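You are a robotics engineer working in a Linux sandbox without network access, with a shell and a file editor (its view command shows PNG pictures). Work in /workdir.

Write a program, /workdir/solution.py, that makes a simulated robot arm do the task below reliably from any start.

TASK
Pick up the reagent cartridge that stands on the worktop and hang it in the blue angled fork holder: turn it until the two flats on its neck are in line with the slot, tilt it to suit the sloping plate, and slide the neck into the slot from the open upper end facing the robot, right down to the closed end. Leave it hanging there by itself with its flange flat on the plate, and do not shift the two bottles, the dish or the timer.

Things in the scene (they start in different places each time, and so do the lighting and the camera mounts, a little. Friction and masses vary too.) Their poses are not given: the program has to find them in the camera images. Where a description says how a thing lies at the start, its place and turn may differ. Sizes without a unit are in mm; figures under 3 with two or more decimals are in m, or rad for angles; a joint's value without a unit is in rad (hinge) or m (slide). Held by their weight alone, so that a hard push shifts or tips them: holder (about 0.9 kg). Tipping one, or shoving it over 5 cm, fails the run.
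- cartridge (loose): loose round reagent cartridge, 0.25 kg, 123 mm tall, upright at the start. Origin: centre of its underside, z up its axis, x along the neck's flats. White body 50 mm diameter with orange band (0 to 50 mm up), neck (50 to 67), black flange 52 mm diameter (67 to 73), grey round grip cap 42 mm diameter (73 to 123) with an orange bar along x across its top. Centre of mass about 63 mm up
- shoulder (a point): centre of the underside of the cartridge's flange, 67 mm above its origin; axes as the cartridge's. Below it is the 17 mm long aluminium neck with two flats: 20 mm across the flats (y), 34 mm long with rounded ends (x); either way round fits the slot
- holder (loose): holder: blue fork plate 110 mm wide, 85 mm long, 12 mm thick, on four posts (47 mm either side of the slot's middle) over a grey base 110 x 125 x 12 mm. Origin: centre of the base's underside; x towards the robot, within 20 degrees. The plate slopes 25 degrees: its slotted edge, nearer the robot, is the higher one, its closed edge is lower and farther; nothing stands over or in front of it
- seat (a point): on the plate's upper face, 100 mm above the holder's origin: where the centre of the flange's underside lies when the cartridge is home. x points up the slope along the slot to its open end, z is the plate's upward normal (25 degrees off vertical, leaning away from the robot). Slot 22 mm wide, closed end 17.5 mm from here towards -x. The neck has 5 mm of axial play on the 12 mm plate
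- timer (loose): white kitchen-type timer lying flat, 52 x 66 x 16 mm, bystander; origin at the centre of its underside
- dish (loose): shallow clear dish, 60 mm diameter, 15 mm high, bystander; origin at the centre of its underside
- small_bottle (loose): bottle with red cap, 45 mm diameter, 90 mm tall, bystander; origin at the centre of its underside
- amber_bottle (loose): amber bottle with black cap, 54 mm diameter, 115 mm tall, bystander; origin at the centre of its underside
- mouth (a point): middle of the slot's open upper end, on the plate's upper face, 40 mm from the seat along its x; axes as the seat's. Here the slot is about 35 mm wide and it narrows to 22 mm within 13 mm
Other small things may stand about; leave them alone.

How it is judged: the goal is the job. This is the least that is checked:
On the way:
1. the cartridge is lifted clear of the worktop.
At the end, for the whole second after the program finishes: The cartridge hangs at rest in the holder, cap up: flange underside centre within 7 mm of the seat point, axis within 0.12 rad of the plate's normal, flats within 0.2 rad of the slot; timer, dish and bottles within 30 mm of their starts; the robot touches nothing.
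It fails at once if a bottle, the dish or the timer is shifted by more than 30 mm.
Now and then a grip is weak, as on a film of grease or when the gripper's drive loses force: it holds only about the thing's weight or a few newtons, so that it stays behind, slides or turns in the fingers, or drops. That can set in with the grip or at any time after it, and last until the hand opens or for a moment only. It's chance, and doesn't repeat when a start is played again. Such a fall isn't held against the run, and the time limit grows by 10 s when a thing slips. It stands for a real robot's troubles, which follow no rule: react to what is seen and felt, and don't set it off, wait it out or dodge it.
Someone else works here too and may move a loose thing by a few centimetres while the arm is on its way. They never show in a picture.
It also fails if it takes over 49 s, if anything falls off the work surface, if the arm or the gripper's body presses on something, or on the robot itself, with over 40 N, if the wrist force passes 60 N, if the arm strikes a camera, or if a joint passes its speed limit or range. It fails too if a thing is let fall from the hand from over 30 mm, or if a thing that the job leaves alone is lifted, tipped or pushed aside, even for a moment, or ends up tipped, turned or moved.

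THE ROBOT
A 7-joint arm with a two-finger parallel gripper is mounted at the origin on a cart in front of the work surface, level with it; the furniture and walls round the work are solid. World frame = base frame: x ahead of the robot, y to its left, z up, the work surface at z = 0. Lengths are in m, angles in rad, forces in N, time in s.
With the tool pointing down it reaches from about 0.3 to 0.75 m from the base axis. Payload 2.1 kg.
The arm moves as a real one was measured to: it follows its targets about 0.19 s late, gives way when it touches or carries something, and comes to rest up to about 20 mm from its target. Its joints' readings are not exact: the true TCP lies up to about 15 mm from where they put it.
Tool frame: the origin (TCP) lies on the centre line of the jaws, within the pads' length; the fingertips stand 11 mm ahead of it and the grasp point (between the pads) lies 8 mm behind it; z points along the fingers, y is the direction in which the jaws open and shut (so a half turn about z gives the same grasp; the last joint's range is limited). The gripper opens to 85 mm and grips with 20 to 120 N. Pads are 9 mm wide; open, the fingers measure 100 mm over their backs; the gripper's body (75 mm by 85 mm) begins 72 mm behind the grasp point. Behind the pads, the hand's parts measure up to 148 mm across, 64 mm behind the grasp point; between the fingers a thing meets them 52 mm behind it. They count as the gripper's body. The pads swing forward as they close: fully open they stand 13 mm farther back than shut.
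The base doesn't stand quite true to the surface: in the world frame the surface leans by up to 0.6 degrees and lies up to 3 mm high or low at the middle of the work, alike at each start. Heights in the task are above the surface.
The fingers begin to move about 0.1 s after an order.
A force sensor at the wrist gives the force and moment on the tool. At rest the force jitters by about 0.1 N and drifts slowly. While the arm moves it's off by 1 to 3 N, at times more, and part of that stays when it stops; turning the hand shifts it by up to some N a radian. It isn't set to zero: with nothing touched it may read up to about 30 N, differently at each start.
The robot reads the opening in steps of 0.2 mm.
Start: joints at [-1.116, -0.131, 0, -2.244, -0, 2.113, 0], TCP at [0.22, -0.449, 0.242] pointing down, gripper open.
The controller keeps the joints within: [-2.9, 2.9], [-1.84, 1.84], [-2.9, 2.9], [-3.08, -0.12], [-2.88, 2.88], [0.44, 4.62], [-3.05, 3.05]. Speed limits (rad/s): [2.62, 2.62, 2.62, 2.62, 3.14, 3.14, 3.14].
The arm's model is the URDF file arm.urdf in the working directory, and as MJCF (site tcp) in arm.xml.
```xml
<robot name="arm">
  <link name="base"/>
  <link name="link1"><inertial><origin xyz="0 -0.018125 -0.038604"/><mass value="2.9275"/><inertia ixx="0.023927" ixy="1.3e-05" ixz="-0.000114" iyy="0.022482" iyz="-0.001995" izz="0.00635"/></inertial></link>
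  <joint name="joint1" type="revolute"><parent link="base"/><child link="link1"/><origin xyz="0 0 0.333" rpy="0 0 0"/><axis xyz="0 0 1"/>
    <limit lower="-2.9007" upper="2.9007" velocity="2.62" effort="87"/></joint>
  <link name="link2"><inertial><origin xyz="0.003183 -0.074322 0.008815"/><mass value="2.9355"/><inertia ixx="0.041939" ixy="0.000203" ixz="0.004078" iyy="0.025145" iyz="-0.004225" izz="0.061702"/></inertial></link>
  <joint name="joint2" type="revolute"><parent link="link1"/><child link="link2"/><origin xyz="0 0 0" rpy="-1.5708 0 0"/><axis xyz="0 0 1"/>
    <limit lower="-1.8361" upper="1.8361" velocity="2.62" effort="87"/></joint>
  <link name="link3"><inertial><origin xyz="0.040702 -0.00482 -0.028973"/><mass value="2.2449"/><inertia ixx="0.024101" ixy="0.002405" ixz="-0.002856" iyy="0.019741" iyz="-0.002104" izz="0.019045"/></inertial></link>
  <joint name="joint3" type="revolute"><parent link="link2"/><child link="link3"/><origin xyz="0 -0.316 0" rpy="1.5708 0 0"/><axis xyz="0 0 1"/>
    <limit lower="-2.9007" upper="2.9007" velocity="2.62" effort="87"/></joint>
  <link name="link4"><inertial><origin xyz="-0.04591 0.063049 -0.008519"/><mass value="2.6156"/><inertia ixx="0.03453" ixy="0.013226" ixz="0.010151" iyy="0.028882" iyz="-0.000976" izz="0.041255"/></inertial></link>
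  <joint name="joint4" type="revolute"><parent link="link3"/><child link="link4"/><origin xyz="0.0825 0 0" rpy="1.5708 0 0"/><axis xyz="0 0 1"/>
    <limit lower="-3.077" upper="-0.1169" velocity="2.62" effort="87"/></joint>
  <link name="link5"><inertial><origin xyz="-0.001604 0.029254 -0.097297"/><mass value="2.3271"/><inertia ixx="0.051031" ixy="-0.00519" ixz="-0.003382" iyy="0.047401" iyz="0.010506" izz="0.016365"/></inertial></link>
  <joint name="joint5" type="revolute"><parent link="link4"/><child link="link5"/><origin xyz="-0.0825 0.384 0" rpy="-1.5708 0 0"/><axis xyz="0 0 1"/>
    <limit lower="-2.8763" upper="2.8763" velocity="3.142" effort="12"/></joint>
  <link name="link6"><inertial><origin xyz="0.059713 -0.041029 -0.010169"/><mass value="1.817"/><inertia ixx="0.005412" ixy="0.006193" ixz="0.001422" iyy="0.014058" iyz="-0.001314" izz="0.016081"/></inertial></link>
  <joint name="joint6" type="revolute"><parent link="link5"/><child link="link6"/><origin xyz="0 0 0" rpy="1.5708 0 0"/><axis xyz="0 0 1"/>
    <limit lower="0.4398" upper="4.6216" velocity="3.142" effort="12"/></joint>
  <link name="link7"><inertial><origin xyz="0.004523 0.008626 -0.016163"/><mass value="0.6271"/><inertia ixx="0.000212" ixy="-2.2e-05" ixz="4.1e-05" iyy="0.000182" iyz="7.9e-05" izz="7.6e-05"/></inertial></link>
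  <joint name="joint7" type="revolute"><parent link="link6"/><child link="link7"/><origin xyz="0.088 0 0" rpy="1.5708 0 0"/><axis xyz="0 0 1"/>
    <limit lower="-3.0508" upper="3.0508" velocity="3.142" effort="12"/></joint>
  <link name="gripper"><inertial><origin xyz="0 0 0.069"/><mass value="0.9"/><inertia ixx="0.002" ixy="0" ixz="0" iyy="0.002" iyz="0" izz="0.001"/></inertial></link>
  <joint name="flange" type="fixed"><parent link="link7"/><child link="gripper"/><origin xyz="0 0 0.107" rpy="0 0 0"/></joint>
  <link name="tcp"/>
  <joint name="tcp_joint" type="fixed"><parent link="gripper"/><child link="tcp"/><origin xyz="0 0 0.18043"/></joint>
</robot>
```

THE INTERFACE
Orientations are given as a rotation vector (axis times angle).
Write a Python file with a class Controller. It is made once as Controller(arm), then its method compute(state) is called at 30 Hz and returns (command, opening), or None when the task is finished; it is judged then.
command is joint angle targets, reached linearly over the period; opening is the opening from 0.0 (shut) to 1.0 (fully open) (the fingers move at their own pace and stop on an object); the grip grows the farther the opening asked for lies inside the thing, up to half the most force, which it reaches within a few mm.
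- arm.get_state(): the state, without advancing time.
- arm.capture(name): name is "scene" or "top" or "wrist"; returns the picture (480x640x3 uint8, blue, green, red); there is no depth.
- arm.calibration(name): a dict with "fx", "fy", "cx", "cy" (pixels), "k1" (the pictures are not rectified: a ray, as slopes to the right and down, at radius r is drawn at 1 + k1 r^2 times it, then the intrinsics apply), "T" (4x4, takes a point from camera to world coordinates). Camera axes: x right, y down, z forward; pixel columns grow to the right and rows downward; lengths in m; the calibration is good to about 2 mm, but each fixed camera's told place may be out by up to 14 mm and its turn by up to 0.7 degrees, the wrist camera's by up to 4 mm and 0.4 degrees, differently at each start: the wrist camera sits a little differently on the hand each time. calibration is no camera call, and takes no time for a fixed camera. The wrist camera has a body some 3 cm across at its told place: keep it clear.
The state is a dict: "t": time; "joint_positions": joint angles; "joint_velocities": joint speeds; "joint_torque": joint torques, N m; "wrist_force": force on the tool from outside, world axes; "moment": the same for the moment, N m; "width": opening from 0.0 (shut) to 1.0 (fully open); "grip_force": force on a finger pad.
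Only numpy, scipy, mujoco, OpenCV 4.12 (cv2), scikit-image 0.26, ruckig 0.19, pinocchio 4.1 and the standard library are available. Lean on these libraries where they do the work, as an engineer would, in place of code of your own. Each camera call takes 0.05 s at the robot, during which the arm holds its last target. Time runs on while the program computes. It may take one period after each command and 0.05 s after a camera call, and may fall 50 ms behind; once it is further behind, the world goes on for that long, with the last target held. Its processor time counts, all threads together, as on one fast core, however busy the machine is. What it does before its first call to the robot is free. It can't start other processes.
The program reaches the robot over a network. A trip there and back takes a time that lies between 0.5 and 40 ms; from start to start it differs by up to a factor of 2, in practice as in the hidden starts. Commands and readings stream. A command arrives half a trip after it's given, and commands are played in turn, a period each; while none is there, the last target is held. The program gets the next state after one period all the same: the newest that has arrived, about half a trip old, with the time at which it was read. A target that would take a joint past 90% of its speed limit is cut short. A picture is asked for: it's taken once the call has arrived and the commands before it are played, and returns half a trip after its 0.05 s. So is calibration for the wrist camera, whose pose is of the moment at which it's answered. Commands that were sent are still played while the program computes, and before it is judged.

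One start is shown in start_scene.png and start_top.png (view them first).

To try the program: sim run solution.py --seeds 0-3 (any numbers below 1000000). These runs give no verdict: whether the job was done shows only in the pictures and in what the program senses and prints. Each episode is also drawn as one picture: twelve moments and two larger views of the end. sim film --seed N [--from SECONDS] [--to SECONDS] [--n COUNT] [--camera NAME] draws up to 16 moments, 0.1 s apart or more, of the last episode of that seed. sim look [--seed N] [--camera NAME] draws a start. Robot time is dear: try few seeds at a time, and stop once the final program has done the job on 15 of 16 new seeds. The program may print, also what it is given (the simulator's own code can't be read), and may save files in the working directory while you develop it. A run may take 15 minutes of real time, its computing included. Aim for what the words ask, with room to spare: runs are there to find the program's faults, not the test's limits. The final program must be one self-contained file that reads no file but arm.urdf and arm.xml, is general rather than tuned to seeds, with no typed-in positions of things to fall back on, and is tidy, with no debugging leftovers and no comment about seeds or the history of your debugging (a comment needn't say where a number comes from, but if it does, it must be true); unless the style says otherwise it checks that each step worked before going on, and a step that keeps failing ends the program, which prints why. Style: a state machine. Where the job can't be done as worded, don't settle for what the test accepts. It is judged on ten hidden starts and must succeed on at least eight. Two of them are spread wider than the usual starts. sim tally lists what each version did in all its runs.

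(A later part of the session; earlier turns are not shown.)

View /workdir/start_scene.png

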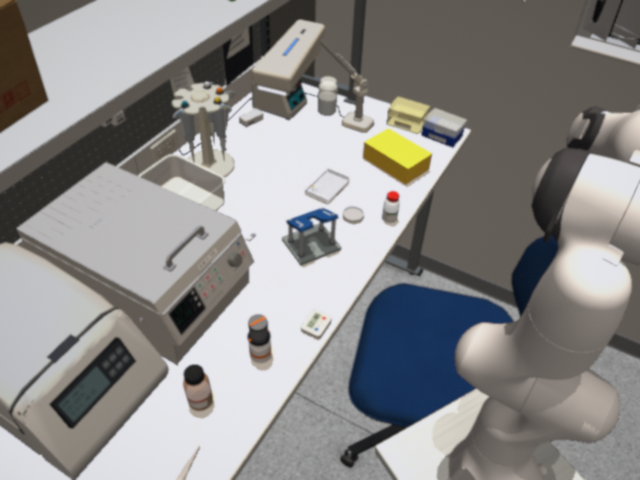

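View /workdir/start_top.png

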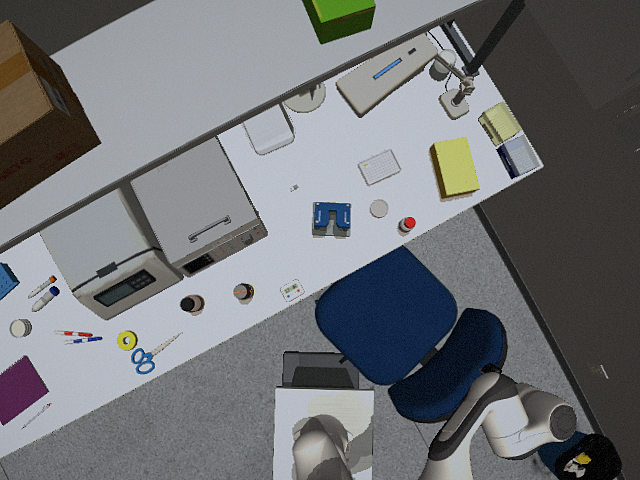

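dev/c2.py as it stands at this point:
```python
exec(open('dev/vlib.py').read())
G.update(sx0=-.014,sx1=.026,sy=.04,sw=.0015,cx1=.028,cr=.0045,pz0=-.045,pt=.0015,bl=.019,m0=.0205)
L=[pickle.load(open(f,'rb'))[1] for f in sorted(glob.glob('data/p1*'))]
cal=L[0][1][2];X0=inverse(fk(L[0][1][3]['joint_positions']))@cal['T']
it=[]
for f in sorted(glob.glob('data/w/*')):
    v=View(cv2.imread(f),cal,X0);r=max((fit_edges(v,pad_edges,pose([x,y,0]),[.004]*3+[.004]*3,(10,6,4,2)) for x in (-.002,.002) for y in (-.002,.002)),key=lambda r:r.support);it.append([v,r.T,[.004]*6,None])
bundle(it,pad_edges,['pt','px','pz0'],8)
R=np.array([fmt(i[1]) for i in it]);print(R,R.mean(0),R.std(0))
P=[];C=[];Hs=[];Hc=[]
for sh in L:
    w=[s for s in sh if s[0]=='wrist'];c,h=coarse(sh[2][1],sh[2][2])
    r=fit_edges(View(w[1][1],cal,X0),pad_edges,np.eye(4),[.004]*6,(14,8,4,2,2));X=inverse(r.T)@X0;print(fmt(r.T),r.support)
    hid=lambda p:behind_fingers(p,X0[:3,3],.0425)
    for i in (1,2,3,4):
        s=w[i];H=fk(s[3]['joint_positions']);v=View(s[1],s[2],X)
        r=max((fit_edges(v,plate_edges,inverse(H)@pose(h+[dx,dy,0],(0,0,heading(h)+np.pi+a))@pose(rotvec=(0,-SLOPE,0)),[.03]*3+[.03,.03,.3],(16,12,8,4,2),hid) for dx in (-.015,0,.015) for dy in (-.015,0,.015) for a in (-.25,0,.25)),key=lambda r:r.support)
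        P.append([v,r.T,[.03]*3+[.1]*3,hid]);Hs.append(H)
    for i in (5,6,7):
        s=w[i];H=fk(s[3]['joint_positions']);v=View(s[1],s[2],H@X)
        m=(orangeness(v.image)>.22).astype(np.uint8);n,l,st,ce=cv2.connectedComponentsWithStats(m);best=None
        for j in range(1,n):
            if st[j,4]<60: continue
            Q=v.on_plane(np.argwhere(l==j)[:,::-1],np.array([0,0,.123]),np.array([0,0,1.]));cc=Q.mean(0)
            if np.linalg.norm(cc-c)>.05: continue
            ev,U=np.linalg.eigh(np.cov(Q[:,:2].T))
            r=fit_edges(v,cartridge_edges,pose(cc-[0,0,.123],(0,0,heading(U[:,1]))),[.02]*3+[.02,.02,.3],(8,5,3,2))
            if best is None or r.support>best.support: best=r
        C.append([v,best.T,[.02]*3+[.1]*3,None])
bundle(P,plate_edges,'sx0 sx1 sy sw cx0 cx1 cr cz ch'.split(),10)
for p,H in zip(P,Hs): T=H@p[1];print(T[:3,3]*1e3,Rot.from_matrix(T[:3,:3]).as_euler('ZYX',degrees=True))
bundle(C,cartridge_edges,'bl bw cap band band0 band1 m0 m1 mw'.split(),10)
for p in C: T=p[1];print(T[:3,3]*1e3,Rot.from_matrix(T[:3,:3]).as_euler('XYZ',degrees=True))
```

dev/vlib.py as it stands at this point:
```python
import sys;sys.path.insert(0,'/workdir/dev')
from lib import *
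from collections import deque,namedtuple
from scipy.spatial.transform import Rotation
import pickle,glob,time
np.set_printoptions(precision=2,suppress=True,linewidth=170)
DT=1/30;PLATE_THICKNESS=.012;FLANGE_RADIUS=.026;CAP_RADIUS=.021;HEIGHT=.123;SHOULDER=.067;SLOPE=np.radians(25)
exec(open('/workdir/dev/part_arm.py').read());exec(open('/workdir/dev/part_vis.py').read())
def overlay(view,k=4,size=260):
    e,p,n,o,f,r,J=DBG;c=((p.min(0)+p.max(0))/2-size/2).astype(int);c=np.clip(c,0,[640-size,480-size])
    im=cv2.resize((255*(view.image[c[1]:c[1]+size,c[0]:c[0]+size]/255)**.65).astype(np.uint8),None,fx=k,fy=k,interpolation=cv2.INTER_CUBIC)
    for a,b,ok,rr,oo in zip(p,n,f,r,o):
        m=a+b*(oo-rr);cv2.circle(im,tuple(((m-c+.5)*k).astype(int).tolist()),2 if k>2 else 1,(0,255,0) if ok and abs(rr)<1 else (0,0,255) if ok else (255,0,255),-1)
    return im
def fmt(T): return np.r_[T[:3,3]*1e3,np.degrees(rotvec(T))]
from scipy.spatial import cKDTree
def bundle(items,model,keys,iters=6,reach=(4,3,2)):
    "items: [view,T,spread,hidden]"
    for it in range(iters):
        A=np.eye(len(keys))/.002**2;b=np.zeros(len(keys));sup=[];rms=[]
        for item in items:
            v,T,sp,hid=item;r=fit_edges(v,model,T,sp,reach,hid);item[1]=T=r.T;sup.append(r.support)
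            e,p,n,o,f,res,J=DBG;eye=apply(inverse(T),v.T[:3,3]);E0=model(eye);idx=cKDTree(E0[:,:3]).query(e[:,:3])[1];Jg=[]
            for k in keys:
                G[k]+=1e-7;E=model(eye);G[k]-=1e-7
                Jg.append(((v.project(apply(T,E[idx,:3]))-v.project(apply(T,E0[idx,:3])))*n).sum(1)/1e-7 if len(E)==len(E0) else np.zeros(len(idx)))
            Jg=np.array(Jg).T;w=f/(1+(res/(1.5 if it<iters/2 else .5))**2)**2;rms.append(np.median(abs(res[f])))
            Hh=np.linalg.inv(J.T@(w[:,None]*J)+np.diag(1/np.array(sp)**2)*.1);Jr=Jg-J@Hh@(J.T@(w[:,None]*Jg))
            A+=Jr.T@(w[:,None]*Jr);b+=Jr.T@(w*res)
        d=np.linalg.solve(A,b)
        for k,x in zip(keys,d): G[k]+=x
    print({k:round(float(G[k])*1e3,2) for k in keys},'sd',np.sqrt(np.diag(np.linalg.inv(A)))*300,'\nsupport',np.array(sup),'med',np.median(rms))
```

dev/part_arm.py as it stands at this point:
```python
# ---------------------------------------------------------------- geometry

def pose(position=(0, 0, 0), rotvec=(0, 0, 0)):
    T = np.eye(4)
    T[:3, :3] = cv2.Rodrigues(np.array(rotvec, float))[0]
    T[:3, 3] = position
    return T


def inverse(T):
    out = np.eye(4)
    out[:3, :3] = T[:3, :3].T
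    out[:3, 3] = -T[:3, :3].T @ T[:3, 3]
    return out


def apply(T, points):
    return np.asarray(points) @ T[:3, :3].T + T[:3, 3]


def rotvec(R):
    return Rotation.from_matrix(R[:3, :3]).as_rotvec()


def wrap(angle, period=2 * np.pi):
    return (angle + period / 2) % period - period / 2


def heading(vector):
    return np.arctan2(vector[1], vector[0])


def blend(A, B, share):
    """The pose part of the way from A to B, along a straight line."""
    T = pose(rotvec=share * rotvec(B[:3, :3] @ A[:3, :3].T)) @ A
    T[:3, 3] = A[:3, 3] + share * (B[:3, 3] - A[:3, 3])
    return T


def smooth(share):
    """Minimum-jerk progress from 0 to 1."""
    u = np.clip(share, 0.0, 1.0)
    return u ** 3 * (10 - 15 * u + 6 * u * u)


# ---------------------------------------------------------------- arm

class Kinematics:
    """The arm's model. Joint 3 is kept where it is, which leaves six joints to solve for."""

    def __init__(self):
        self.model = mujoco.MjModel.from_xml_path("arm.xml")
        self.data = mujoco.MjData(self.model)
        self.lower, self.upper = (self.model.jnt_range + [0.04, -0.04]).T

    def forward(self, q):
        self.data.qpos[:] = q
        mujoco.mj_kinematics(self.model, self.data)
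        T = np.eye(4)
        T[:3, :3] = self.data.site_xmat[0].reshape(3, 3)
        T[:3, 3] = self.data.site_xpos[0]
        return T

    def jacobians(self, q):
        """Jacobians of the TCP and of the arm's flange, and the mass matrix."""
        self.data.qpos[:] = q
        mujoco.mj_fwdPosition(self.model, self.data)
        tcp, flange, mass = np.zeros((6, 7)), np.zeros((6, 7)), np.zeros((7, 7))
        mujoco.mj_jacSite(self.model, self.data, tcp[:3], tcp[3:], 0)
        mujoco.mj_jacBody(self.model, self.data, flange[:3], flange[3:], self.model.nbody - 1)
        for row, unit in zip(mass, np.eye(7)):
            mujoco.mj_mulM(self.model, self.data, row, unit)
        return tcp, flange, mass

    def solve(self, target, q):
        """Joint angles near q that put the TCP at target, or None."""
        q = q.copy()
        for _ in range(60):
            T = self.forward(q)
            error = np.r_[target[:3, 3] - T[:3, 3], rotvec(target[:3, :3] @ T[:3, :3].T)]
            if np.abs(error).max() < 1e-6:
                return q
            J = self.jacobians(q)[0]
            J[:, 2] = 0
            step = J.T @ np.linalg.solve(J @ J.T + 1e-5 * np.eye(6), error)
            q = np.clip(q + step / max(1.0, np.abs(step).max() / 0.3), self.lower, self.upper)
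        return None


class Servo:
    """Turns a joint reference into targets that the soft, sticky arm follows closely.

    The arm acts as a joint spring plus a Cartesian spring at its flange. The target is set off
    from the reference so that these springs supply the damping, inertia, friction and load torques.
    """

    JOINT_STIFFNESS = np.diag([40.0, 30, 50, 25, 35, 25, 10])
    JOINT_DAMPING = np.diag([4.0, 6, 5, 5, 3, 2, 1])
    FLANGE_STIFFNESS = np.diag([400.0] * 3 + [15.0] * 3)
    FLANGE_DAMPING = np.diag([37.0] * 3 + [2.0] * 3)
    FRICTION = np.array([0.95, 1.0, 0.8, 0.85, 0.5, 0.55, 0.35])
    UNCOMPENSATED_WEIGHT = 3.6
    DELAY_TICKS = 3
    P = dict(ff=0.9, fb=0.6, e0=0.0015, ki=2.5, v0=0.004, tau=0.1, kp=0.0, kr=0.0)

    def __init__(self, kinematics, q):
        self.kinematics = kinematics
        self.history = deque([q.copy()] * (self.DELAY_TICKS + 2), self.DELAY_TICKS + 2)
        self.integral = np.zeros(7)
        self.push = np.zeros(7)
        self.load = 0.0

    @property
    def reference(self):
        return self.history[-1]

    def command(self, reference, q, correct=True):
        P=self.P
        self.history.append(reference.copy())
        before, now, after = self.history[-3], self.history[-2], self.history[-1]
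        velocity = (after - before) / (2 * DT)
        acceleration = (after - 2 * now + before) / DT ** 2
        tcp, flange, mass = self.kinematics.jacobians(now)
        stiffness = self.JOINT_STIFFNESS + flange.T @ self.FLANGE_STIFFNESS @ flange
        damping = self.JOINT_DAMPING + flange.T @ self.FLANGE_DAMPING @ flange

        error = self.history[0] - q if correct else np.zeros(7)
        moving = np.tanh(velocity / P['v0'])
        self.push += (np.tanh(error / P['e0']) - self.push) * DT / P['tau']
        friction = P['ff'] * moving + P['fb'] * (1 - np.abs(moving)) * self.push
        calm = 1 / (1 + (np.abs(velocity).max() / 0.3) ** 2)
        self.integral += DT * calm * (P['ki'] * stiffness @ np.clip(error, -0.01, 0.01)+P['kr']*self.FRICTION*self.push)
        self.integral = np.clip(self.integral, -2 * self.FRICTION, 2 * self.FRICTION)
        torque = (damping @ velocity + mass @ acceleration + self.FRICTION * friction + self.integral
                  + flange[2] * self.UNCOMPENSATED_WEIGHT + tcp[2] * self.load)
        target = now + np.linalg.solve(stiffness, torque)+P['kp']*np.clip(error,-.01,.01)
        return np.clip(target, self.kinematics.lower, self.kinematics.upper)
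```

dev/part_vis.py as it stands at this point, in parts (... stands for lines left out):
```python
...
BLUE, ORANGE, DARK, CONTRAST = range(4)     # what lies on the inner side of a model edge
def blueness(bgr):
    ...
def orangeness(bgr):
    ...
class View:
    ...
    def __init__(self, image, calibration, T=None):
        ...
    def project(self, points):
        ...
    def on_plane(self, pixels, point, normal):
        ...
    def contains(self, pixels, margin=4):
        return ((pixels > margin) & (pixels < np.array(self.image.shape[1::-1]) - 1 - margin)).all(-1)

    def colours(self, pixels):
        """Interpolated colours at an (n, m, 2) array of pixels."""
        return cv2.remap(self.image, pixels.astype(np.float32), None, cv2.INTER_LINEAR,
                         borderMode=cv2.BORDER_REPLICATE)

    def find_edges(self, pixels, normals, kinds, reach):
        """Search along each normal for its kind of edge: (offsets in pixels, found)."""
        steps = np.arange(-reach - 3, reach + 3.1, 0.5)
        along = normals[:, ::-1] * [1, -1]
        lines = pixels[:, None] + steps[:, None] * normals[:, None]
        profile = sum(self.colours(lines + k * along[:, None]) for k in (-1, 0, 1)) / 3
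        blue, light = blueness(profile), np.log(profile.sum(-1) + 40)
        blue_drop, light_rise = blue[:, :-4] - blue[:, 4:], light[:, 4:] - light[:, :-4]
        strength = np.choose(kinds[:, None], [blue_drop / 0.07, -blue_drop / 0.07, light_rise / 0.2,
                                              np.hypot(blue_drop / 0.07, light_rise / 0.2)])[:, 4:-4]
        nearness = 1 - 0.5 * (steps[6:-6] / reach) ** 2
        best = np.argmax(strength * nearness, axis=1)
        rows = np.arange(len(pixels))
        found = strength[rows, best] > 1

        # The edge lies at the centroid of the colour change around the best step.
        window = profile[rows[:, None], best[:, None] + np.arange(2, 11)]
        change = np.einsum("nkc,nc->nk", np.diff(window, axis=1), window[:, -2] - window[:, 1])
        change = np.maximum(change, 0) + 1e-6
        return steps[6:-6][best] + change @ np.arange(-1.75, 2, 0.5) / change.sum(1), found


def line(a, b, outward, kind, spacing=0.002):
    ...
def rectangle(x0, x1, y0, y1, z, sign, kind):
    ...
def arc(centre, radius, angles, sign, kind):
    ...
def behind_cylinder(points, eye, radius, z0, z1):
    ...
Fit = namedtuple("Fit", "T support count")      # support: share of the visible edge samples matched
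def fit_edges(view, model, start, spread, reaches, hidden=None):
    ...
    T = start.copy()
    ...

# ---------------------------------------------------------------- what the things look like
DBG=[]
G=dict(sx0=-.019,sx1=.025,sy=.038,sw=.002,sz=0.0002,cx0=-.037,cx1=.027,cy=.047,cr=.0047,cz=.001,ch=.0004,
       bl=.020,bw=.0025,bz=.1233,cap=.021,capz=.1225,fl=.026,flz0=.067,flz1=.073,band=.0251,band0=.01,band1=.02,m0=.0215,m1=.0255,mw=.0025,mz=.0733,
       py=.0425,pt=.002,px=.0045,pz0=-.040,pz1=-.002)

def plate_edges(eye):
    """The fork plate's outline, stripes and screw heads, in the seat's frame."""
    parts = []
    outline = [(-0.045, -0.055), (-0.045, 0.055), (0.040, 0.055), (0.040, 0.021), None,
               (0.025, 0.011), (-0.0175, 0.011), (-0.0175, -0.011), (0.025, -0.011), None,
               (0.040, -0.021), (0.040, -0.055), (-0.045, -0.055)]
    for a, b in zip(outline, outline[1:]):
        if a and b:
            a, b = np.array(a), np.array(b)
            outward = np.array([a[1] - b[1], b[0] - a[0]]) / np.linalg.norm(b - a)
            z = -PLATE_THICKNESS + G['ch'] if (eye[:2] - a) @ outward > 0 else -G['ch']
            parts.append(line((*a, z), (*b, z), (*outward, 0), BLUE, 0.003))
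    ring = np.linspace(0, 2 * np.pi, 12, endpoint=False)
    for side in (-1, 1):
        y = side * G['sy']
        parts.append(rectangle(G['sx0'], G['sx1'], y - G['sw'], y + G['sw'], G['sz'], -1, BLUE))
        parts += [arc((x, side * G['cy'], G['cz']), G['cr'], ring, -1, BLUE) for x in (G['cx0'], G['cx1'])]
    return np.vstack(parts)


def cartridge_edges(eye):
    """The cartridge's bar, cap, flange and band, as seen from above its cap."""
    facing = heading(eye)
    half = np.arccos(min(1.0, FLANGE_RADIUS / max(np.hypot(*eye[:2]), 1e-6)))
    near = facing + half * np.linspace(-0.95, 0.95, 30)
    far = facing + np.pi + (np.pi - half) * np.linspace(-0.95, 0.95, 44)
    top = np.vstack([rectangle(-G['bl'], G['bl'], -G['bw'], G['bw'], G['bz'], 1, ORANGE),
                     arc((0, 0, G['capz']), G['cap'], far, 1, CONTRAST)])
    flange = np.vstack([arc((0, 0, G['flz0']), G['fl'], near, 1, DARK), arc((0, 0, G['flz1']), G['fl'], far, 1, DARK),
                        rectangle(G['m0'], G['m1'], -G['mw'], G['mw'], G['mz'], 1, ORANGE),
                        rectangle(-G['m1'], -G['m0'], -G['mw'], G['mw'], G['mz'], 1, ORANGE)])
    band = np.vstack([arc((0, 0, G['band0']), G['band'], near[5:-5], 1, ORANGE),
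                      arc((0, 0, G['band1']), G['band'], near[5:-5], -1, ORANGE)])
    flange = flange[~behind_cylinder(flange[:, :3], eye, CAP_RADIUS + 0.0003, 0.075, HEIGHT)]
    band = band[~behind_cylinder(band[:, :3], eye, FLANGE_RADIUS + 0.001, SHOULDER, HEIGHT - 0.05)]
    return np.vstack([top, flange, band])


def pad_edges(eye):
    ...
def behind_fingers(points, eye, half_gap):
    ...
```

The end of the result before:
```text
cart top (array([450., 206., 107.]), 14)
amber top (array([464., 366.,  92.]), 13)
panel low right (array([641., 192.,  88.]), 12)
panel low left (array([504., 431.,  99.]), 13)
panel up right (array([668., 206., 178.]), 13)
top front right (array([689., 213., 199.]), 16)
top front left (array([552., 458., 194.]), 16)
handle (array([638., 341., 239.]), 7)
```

```bash
cd /workdir; python - <<'E'
s=open('dev/c2.py').read()
s=s.replace("        C.append([v,best.T,[.02]*3+[.1]*3,None])\n","""        C.append([v,best.T,[.02]*3+[.1]*3,None])
    G.update(band0=.018,band1=.0305,band=.0253,bl=.0193)
    for i in (1,3):
        s=w[i];H=fk(s[3]['joint_positions']);v=View(s[1],s[2],H@X)
        r=max((fit_edges(v,cartridge_edges,pose([a,b,cz])@best.T,[.02]*3+[.02,.02,.05],(10,6,4,2)) for a in (-.008,0,.008) for b in (-.008,0,.008) for cz in (-.008,0,.008)),key=lambda r:r.support);print('side',r.support,r.count)
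        if r.count>60:C.append([v,r.T,[.02]*3+[.1]*3,None])
""").replace("'bl bw cap band band0 band1 m0 m1 mw'","'bl bw cap band band0 band1 m1 mw'")
s+="""
o=[]
for v,T,sp,h in C: fit_edges(v,cartridge_edges,T,sp,(2,));o.append(overlay(v,3,170))
o+=[o[0]*0]*(12-len(o));cv2.imwrite('m.png',np.vstack([np.hstack(o[i:i+3]) for i in (0,3,6,9)]))
"""
open('dev/c2.py','w').write(s)
E
python dev/c2.py | tail -32
```

View /workdir/m.png

```text
[(np.int32(37), array([0.35, 0.36, 0.12]))]
[(np.int32(777), array([0.51, 0.13, 0.1 ]))]
[ 1.16  1.73 -2.21 -0.1   0.02 -0.08] 1.0
side 0.970873786407767 103
side 0.819672131147541 61
[(np.int32(30), array([0.45, 0.21, 0.12]))]
[(np.int32(745), array([ 0.63, -0.04,  0.1 ]))]
[ 1.73 -2.12 -2.72 -0.24  0.   -0.08] 1.0
side 0.927536231884058 69
side 0.75 84
{'sx0': -13.06, 'sx1': 26.19, 'sy': 40.02, 'sw': 1.58, 'cx0': -35.66, 'cx1': 28.25, 'cr': 4.44, 'cz': 1.58, 'ch': 1.35} sd [0.04 0.04 0.01 0.01 0.08 0.06 0.02 0.08 0.03] 
support [0.99 0.99 0.62 0.95 0.98 0.95 1.   0.97] med 0.1298035370867242
[529.24 108.79 109.57] [-163.24  -21.72    1.29]
[527.19 111.31 108.8 ] [-163.16  -21.84    1.46]
[525.12 116.68  99.93] [-160.73  -24.92   -2.06]
[526.98 111.34 109.74] [-163.44  -21.66    1.75]
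[633.02 -44.79 110.45] [159.15 -21.05   1.2 ]
[631.63 -41.56 109.95] [159.44 -21.15   1.04]
[630.38 -44.6  107.85] [158.94 -22.     2.23]
[631.5  -41.86 111.93] [159.06 -21.     1.78]
{'bl': 19.57, 'bw': 2.64, 'cap': 20.85, 'band': 25.09, 'band0': 18.98, 'band1': 29.63, 'm1': 25.5, 'mw': 2.65} sd [0.05 0.01 0.03 0.06 0.27 0.22 0.6  0.04] 
support [0.97 0.95 0.86 0.98 1.   0.97 0.96 0.96 1.   0.95] med 0.12728709293546864
[373.76 346.2   -0.06] [ -0.31  -1.34 179.49]
[370.96 347.33   0.97] [ -0.32  -1.15 179.79]
[370.93 347.28   1.09] [ -0.31  -1.14 179.57]
[375.12 341.96  -5.98] [ -1.85  -1.8  179.42]
[372.41 337.76  -3.84] [ -1.58  -1.47 179.53]
[458.61 198.16   0.32] [  -1.04   -1.33 -139.19]
[456.26 200.69   1.55] [  -0.85   -1.19 -138.96]
[456.25 200.69   1.53] [  -0.85   -1.19 -138.96]
[457.49 195.41  -6.68] [  -2.3    -1.65 -139.62]
[452.82 194.96 -11.33] [  -3.25   -1.78 -139.14]
```

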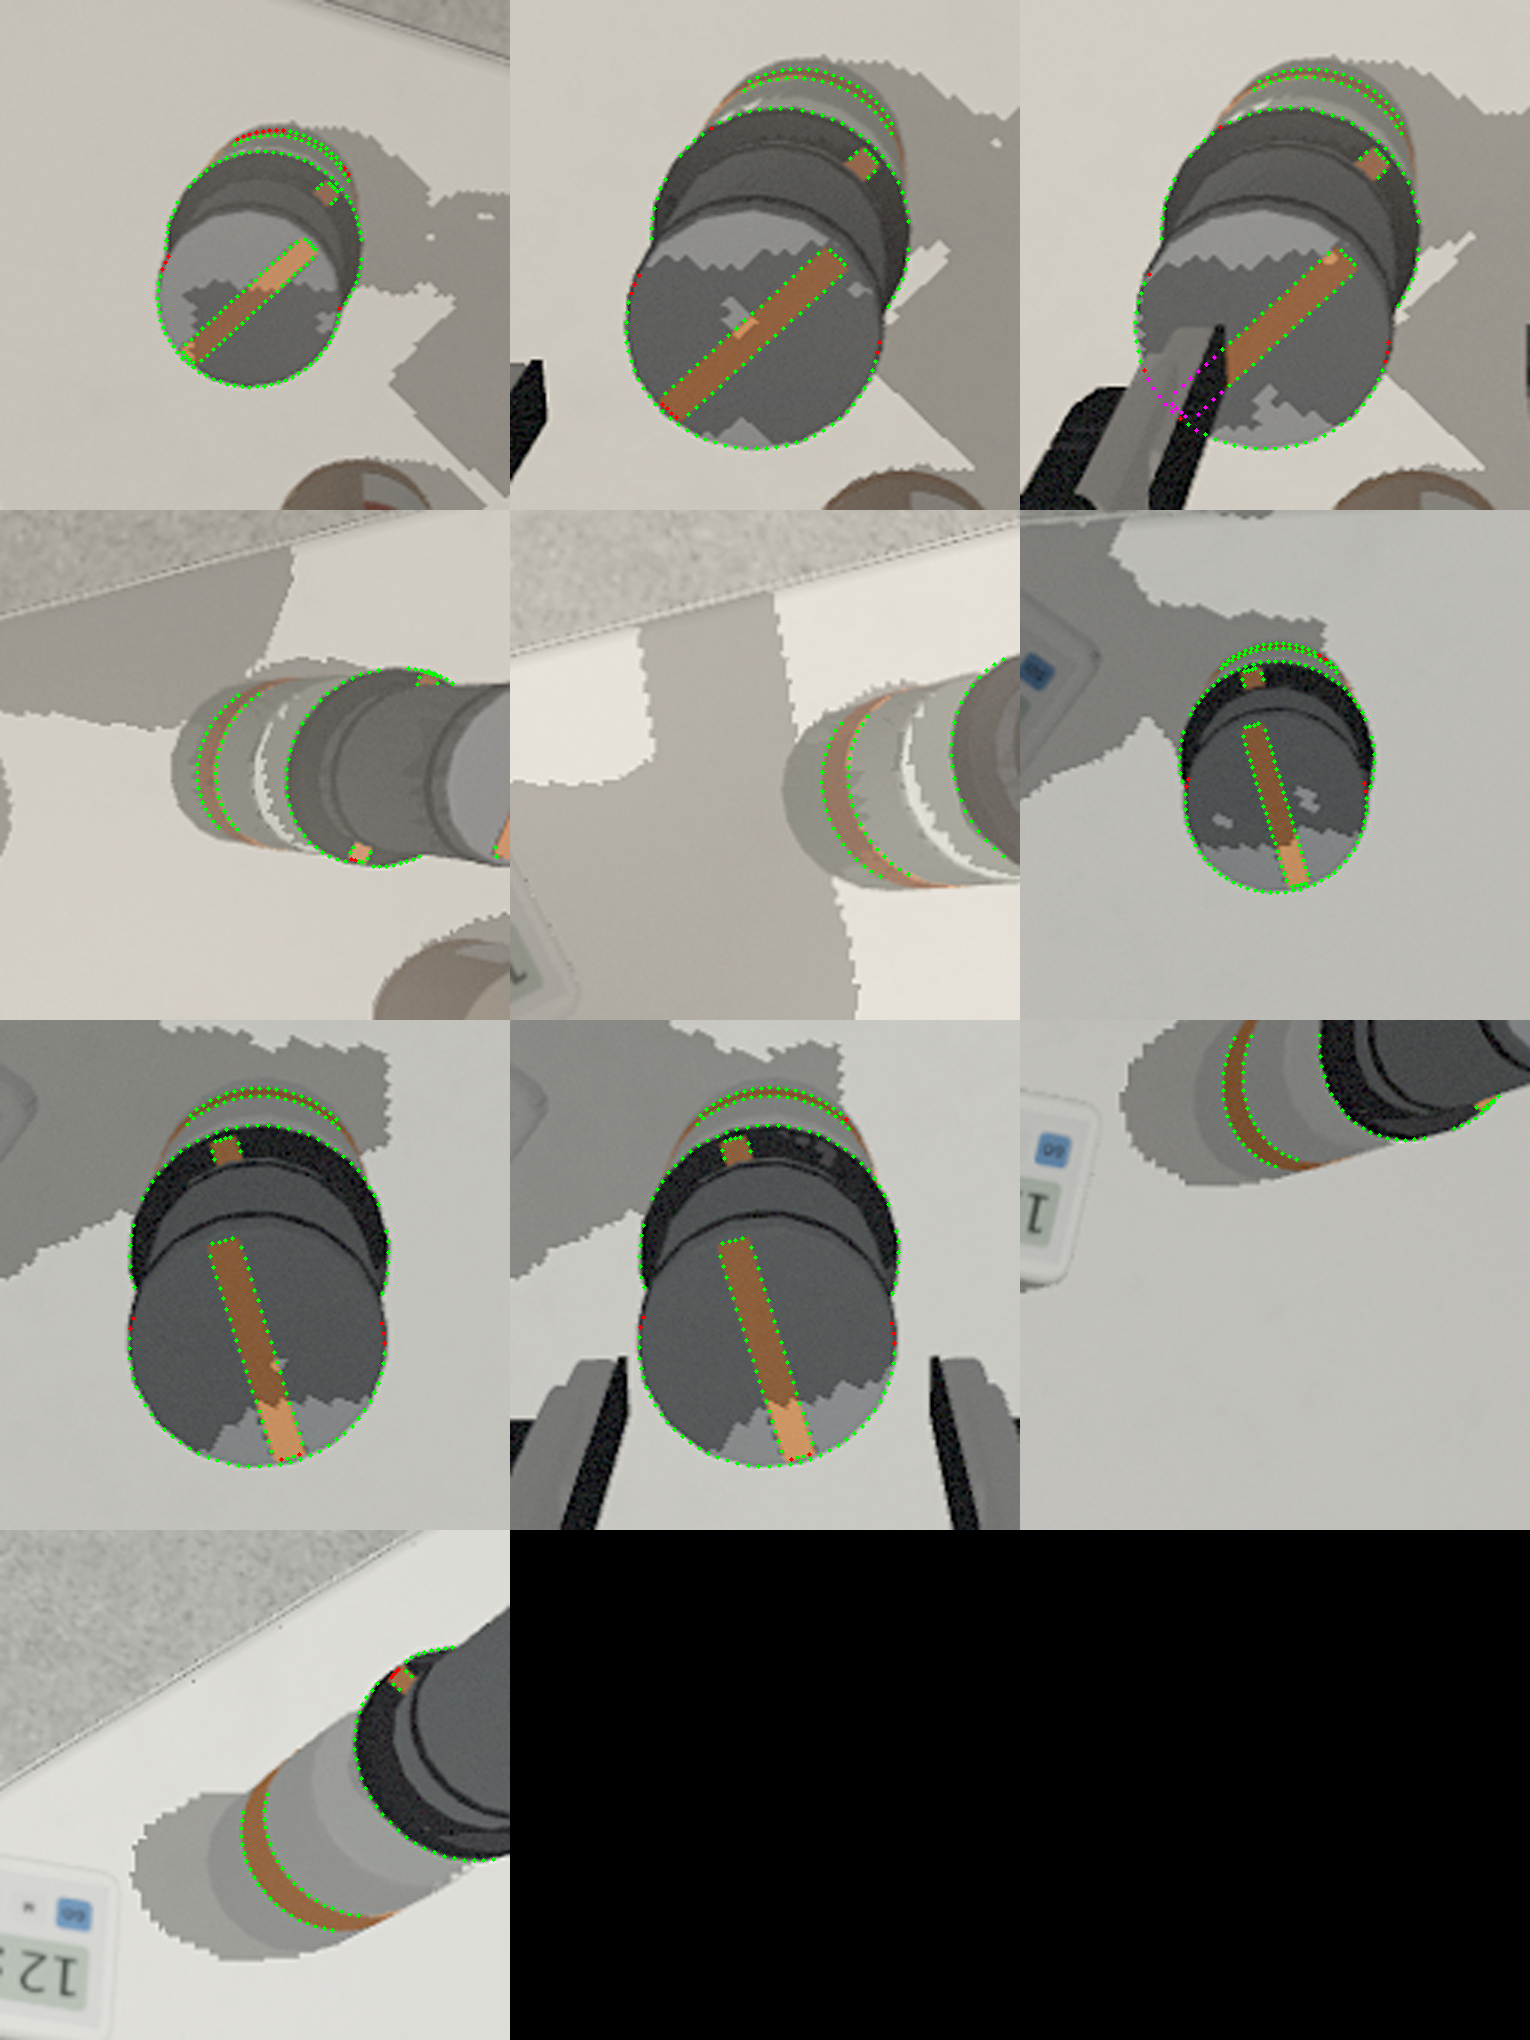

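```bash
cd /workdir; cat > dev/part_head.py <<'E'
"""Hang the reagent cartridge in the angled fork holder.

The top camera finds the cartridge and the holder roughly. From there the wrist camera does the
work: edge models of the finger pads, the cartridge and the fork plate are fitted to its pictures.
The cartridge is gripped so that the camera sees it and the plate together, which makes the
insertion independent of errors in the joint readings and in the camera's mount.

Poses are 4x4 matrices; units are m, rad, N and s.
"""
from collections import deque, namedtuple

import cv2
import mujoco
import numpy as np
from scipy.spatial.transform import Rotation

DT = 1 / 30
UP = np.array([0.0, 0.0, 1.0])

# The cartridge and the holder
HEIGHT = 0.123
SHOULDER = 0.067
CAP_RADIUS = 0.021
FLANGE_RADIUS = 0.026
WEIGHT = 2.45
SLOPE = np.radians(25)
SEAT_HEIGHT = 0.100
PLATE_THICKNESS = 0.012

# The hand
STROKE = 0.085
GAP_APPROACH = 0.058            # narrow, so that the fingers pass close neighbours
GAP_GRIP = 0.030
GRIP_HEIGHT = 0.093             # of the TCP above the cartridge's underside
CAMERA_BEARINGS = np.radians([120, 110, 130, 100, 140, 90, 150])    # hand's turn from the slot's direction

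# The way to the seat
LOOK_HEIGHT = 0.22              # of the TCP, for the first look at the cartridge
CARRY_CLEARANCE = 0.140         # of the cartridge's underside, above the bottles and the holder
STANDOFF = 0.082                # the shoulder's stations up the slope from the seat
GATE = 0.064
INSIDE = 0.030
MID_PLAY = 0.0025               # the shoulder's height over the plate that centres the neck's play
TOUCH_FORCE = 4.0


E
python - <<'E'
s=open('/workdir/dev/part_arm.py').read()
s=s.replace("""    P = dict(ff=0.9, fb=0.6, e0=0.0015, ki=2.5, v0=0.004, tau=0.1, kp=0.0, kr=0.0)""","    P = dict(ff=0.95, fb=0.75, e0=0.0007, ki=3.5, v0=0.002, tau=0.1, kp=0.7, kr=0.0)")
open('/workdir/dev/part_arm.py','w').write(s)
s=open('/workdir/dev/part_vis.py').read()
a=s.index("G=dict(");b=s.index("def plate_edges")
s=s[:a]+"""G=dict(sx0=-.01306,sx1=.02619,sy=.04,sw=.00158,sz=0.0002,cx0=-.03566,cx1=.02825,cy=.047,cr=.00444,cz=.00158,ch=.00135,
       bl=.0195,bw=.00264,bz=.1233,cap=.02085,capz=.1225,fl=.026,flz0=.067,flz1=.073,band=.0251,band0=.019,band1=.0296,m0=.0205,m1=.0255,mw=.00265,mz=.0733,
       py=.0425,pt=.00138,px=.0044,pz0=-.0464,pz1=-.002)

"""+s[b:]
s=s.replace("arc((0, 0, G['capz']), G['cap'], far, 1, CONTRAST)","arc((0, 0, G['capz']), G['cap'], far[7:-7], 1, CONTRAST)")
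s=s.replace('''    def find_edges(''','''    def flatten(self, frame, half_size, cell):
        """The picture redrawn on a frame's xy plane: colours, the cells' points, and which are in view."""
        steps = np.arange(-round(half_size / cell), round(half_size / cell) + 1) * cell
        x, y = np.meshgrid(steps, steps)
        points = apply(frame, np.dstack([x, y, np.zeros_like(x)]))
        pixels = self.project(points)
        return self.colours(pixels), points, self.contains(pixels)

    def find_edges(''')
s+='''

# ---------------------------------------------------------------- searching without a close guess

def in_reach(points):
    distance = np.linalg.norm(points[..., :2], axis=-1)
    return (distance > 0.28) & (distance < 0.78) & (points[..., 0] > 0.1)


def search_bars(view, frame, half_size, allowed=None, count=3):
    """Cartridge poses whose orange bar would lie in the frame's xy plane, best first."""
    cell = 0.0025
    colours, points, seen = view.flatten(frame, half_size, cell)
    orange = orangeness(colours)
    seen &= allowed(points) if allowed else True
    x, y = np.meshgrid(np.arange(-8, 9) * cell, np.arange(-8, 9) * cell)
    angles = np.linspace(0, np.pi, 12, endpoint=False)
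    scores = []
    for angle in angles:
        along, across = x * np.cos(angle) + y * np.sin(angle), y * np.cos(angle) - x * np.sin(angle)

        def mean(at_along, half_length, at_across, half_width):
            box = (np.abs(along - at_along) < half_length) & (np.abs(across - at_across) < half_width)
            return cv2.filter2D(orange, -1, box / box.sum())

        bar = np.minimum(mean(-0.009, 0.009, 0, 0.002), mean(0.009, 0.009, 0, 0.002))
        flanks = np.maximum(np.abs(mean(0, 0.013, -0.01, 0.004)), np.abs(mean(0, 0.013, 0.01, 0.004)))
        scores.append((bar - flanks) * seen)
    score, turn = np.max(scores, axis=0), np.argmax(scores, axis=0)
    poses = []
    while len(poses) < count and score.max() > 0.06:
        row, column = np.unravel_index(np.argmax(score), score.shape)
        T = frame @ pose(rotvec=angles[turn[row, column]] * UP)
        T[:3, 3] = points[row, column]
        poses.append(T @ pose(-HEIGHT * UP)); DBG.append(score.max())
        cv2.circle(score, (int(column), int(row)), 8, 0, -1)
    return poses


def seat_pose(position, yaw):
    return pose(position, yaw * UP) @ pose(rotvec=(0, -SLOPE, 0))


def search_plate(view, centre, half_size, allowed=None, hidden=None):
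    """The seat's pose from the plate's blue shape, level with `centre` and near it, or None."""
    cell, half = 0.003, 32
    colours, points, seen = view.flatten(pose(centre), half_size + half * cell, cell)
    if hidden is not None:
        seen &= ~hidden(points.reshape(-1, 3)).reshape(seen.shape)
    blue = (np.clip((blueness(colours) - 0.13) / 0.05, -1, 1) * seen).astype(np.float32)
    points = points[half:-half, half:-half]
    outline = np.array([(-45, 55), (40, 55), (40, 17.5), (27, 11), (-17.5, 11)]) / 1000
    outline = np.vstack([outline, outline[::-1] * [1, -1]])
    best, best_score = None, 0.25
    for yaw in np.pi + np.radians(np.arange(-55, 56, 5)):
        shape = np.zeros((2 * half + 1, 2 * half + 1), np.uint8)
        for z in (0, -PLATE_THICKNESS):
            corners = apply(seat_pose(centre, yaw), np.c_[outline, np.full(len(outline), z)])
            corners = (view.on_plane(view.project(corners), centre, UP) - centre)[:, :2] / cell + half
            cv2.fillPoly(shape, [np.round(16 * corners).astype(np.int32)], 1, shift=4)
        margin = cv2.dilate(shape, cv2.getStructuringElement(cv2.MORPH_ELLIPSE, (9, 9))) - shape
        template = (shape / shape.sum() - margin / margin.sum()).astype(np.float32) / 2
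        score = cv2.matchTemplate(blue, template, cv2.TM_CCORR) * (allowed(points) if allowed else 1)
        if score.max() > best_score:
            best_score = score.max()
            best = seat_pose(points[np.unravel_index(np.argmax(score), score.shape)], yaw)
    DBG.append(best_score)
    return best


def tall_neighbours(view, centre):
    """Points (xy) around `centre` on the bottles' black and red caps and on the blue plate."""
    colours, points, seen = view.flatten(pose((*centre[:2], 0.11)), 0.15, 0.003)
    light = colours.sum(-1)
    marked = (light < 0.25 * np.percentile(light, 80)) | (np.abs(blueness(colours)) > 0.25)
    marked &= seen & (np.linalg.norm(points[..., :2] - centre[:2], axis=-1) > 0.042)
    marked = cv2.morphologyEx(marked.astype(np.uint8), cv2.MORPH_OPEN, np.ones((5, 5), np.uint8))
    return points[marked > 0][:, :2]
'''
open('/workdir/dev/part_vis.py','w').write(s)
s=open('/workdir/dev/vlib.py').read()
s=s.replace("exec(open('/workdir/dev/part_arm.py')","exec(open('/workdir/dev/part_head.py').read());exec(open('/workdir/dev/part_arm.py')")
open('/workdir/dev/vlib.py','w').write(s)
E
cat > dev/c3.py <<'E'
exec(open('dev/vlib.py').read())
cal=pickle.load(open(sorted(glob.glob('data/p1*'))[1],'rb'))[1][2][2];o=[]
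for f in sorted(glob.glob('data/t/*')):
    im=cv2.imread(f);v=View(im,cal);DBG.clear();t=time.process_time()
    B=search_bars(v,pose((.4,0,HEIGHT)),.7,in_reach);t1=time.process_time()-t;S=search_plate(v,np.array([*v.T[:2,3],.1]),.6,in_reach)
    N=tall_neighbours(v,B[0][:3,3])
    print(f,np.array(DBG),t1,time.process_time()-t,np.degrees(wrap(heading(S[:,0])-np.pi)).round(),S[:2,3],B[0][:2,3])
    P=lambda T,p:v.project(apply(T,p)).round().astype(np.int32)
    for p in v.project(np.c_[N,np.full(len(N),.11)]): im[int(p[1]),int(p[0])]=(255,0,255)
    for i,b in enumerate(B): cv2.polylines(im,[P(b,[(-.04,0,HEIGHT),(.04,0,HEIGHT)])],False,(0,255,0) if i==0 else (0,0,255))
    cv2.polylines(im,[P(S,[(-.045,.055,0),(.04,.055,0),(.04,-.055,0),(-.045,-.055,0)])],True,(0,255,255));o.append(im[170:350,140:440])
cv2.imwrite('m.png',np.vstack([np.hstack(o[i*6:i*6+6]) for i in range(7)]))
E
OMP_NUM_THREADS=1 python dev/c3.py
```

View /workdir/m.png

```text
data/t/10.png [0.32 0.19 0.17 0.73] 1.1156258700000001 1.525268472 -10.0 [0.6  0.12] [0.43 0.27]
data/t/11.png [0.45 0.21 0.21 0.79] 1.1003753710000002 1.483942377 -20.0 [0.7  0.03] [0.52 0.21]
data/t/12.png [0.28 0.23 0.22 0.75] 1.0865042130000004 1.5148801489999997 -20.0 [0.67 0.03] [0.4  0.31]
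data/t/13.png [0.3  0.18 0.18 0.75] 1.0201872229999998 1.4050943079999998 -5.0 [ 0.67 -0.03] [0.57 0.21]
data/t/2.png [0.37 0.22 0.21 0.76] 1.0914156350000006 1.4725059319999998 -15.0 [0.64 0.11] [0.51 0.25]
data/t/20.png [0.44 0.21 0.2  0.78] 1.0985316629999993 1.4632386449999988 5.0 [ 0.66 -0.04] [0.56 0.12]
data/t/21.png [0.29 0.18 0.17 0.74] 1.1040896159999996 1.479786219000001 -20.0 [0.68 0.02] [0.43 0.37]
data/t/22.png [0.26 0.19 0.18 0.79] 1.0578503440000002 1.473179459999999 5.0 [ 0.62 -0.01] [0.46 0.38]
data/t/23.png [0.38 0.22 0.21 0.75] 1.0592589599999993 1.4607276599999999 -20.0 [ 0.68 -0.01] [0.49 0.25]
data/t/24.png [0.3  0.18 0.17 0.82] 1.0688989109999998 1.4959472700000003 0.0 [ 0.65 -0.02] [0.47 0.24]
data/t/25.png [0.3  0.17 0.17 0.68] 1.0994247070000007 1.4459868480000004 0.0 [ 0.7  -0.04] [0.51 0.25]
data/t/26.png [0.23 0.21 0.2  0.75] 1.077637855999999 1.492430774999999 5.0 [0.71 0.08] [0.43 0.26]
data/t/27.png [0.37 0.22 0.22 0.79] 1.0815475499999998 1.4760846080000007 -5.0 [0.63 0.08] [0.5  0.27]
data/t/28.png [0.36 0.21 0.21 0.8 ] 1.1563911900000008 1.6000569260000006 -20.0 [0.66 0.04] [0.55 0.15]
data/t/29.png [0.4  0.22 0.22 0.8 ] 1.104148390999999 1.483702128000001 -10.0 [0.58 0.04] [0.45 0.23]
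data/t/3.png [0.33 0.23 0.22 0.8 ] 1.099590403999997 1.4923656829999992 0.0 [0.69 0.05] [0.51 0.29]
data/t/30.png [0.29 0.18 0.18 0.81] 1.0926495610000018 1.483224775 0.0 [0.54 0.15] [0.44 0.25]
data/t/31.png [0.28 0.2  0.2  0.77] 0.9993798070000004 1.3565158979999978 0.0 [ 0.7  -0.03] [0.53 0.25]
data/t/32.png [0.28 0.17 0.17 0.81] 1.0066493459999997 1.4059636100000006 -5.0 [0.64 0.08] [0.49 0.21]
data/t/33.png [0.32 0.2  0.2  0.81] 1.1036318389999984 1.5118593399999973 -10.0 [ 0.67 -0.01] [0.39 0.29]
data/t/34.png [0.24 0.17 0.16 0.74] 1.134193333999999 1.5738055230000008 5.0 [0.58 0.1 ] [0.49 0.28]
data/t/35.png [0.22 0.16 0.15 0.57] 1.0659902809999977 1.4808921829999946 20.0 [ 0.7  -0.02] [0.52 0.2 ]
data/t/36.png [0.24 0.2  0.19 0.78] 1.1362353889999994 1.500890867999999 0.0 [ 0.65 -0.02] [0.46 0.31]
data/t/37.png [0.31 0.19 0.19 0.78] 1.1028931800000024 1.4967170110000012 5.0 [0.69 0.07] [0.52 0.21]
data/t/38.png [0.32 0.19 0.18 0.78] 1.0642411319999994 1.4826866690000031 0.0 [0.68 0.04] [0.48 0.29]
data/t/39.png [0.34 0.21 0.2  0.79] 1.139304882999994 1.5419306949999978 -5.0 [0.63 0.11] [0.45 0.21]
data/t/4.png [0.28 0.18 0.18 0.8 ] 1.0854826600000038 1.4990718180000044 -15.0 [0.67 0.05] [0.48 0.35]
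data/t/40.png [0.26 0.2  0.18 0.79] 1.027585086000002 1.392541651000002 -20.0 [0.64 0.01] [0.51 0.24]
data/t/41.png [0.37 0.22 0.22 0.63] 1.042856214000004 1.4499542440000042 10.0 [0.53 0.1 ] [0.39 0.31]
data/t/42.png [0.23 0.17 0.16 0.75] 1.0993204740000024 1.4754186030000014 5.0 [ 0.61 -0.02] [0.35 0.37]
data/t/43.png [0.31 0.22 0.21 0.79] 1.035797940000002 1.4319678150000001 15.0 [ 0.65 -0.05] [0.49 0.12]
data/t/44.png [0.38 0.22 0.21 0.8 ] 1.0743502039999981 1.4678433890000022 20.0 [0.67 0.  ] [0.51 0.24]
data/t/45.png [0.41 0.23 0.22 0.8 ] 1.0827072240000035 1.5194006669999993 10.0 [0.53 0.17] [0.38 0.34]
data/t/46.png [0.34 0.21 0.2  0.8 ] 1.1511980719999997 1.5800008209999987 5.0 [ 0.67 -0.02] [0.5  0.24]
data/t/47.png [0.3  0.23 0.21 0.81] 1.162943097000003 1.5391447790000043 -15.0 [0.64 0.1 ] [0.45 0.2 ]
data/t/48.png [0.31 0.22 0.21 0.74] 1.0909521009999992 1.501806247999994 5.0 [0.69 0.04] [0.57 0.19]
data/t/49.png [0.27 0.19 0.18 0.78] 1.07748548 1.458596786000001 0.0 [0.64 0.03] [0.48 0.29]
data/t/5.png [0.3  0.19 0.19 0.78] 1.053395762000001 1.4374066110000001 -5.0 [0.64 0.09] [0.49 0.23]
data/t/6.png [0.22 0.19 0.18 0.72] 1.0735786030000014 1.4966318040000033 -5.0 [0.73 0.  ] [0.5 0.3]
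data/t/7.png [0.31 0.21 0.21 0.82] 1.1231568979999977 1.5601019619999974 -10.0 [0.69 0.04] [0.49 0.32]
data/t/8.png [0.28 0.19 0.17 0.76] 1.1287955700000012 1.5187571049999988 15.0 [0.64 0.04] [0.46 0.27]
data/t/9.png [0.26 0.22 0.21 0.79] 1.0613814090000062 1.4311419210000054 10.0 [ 0.72 -0.06] [0.46 0.32]
```

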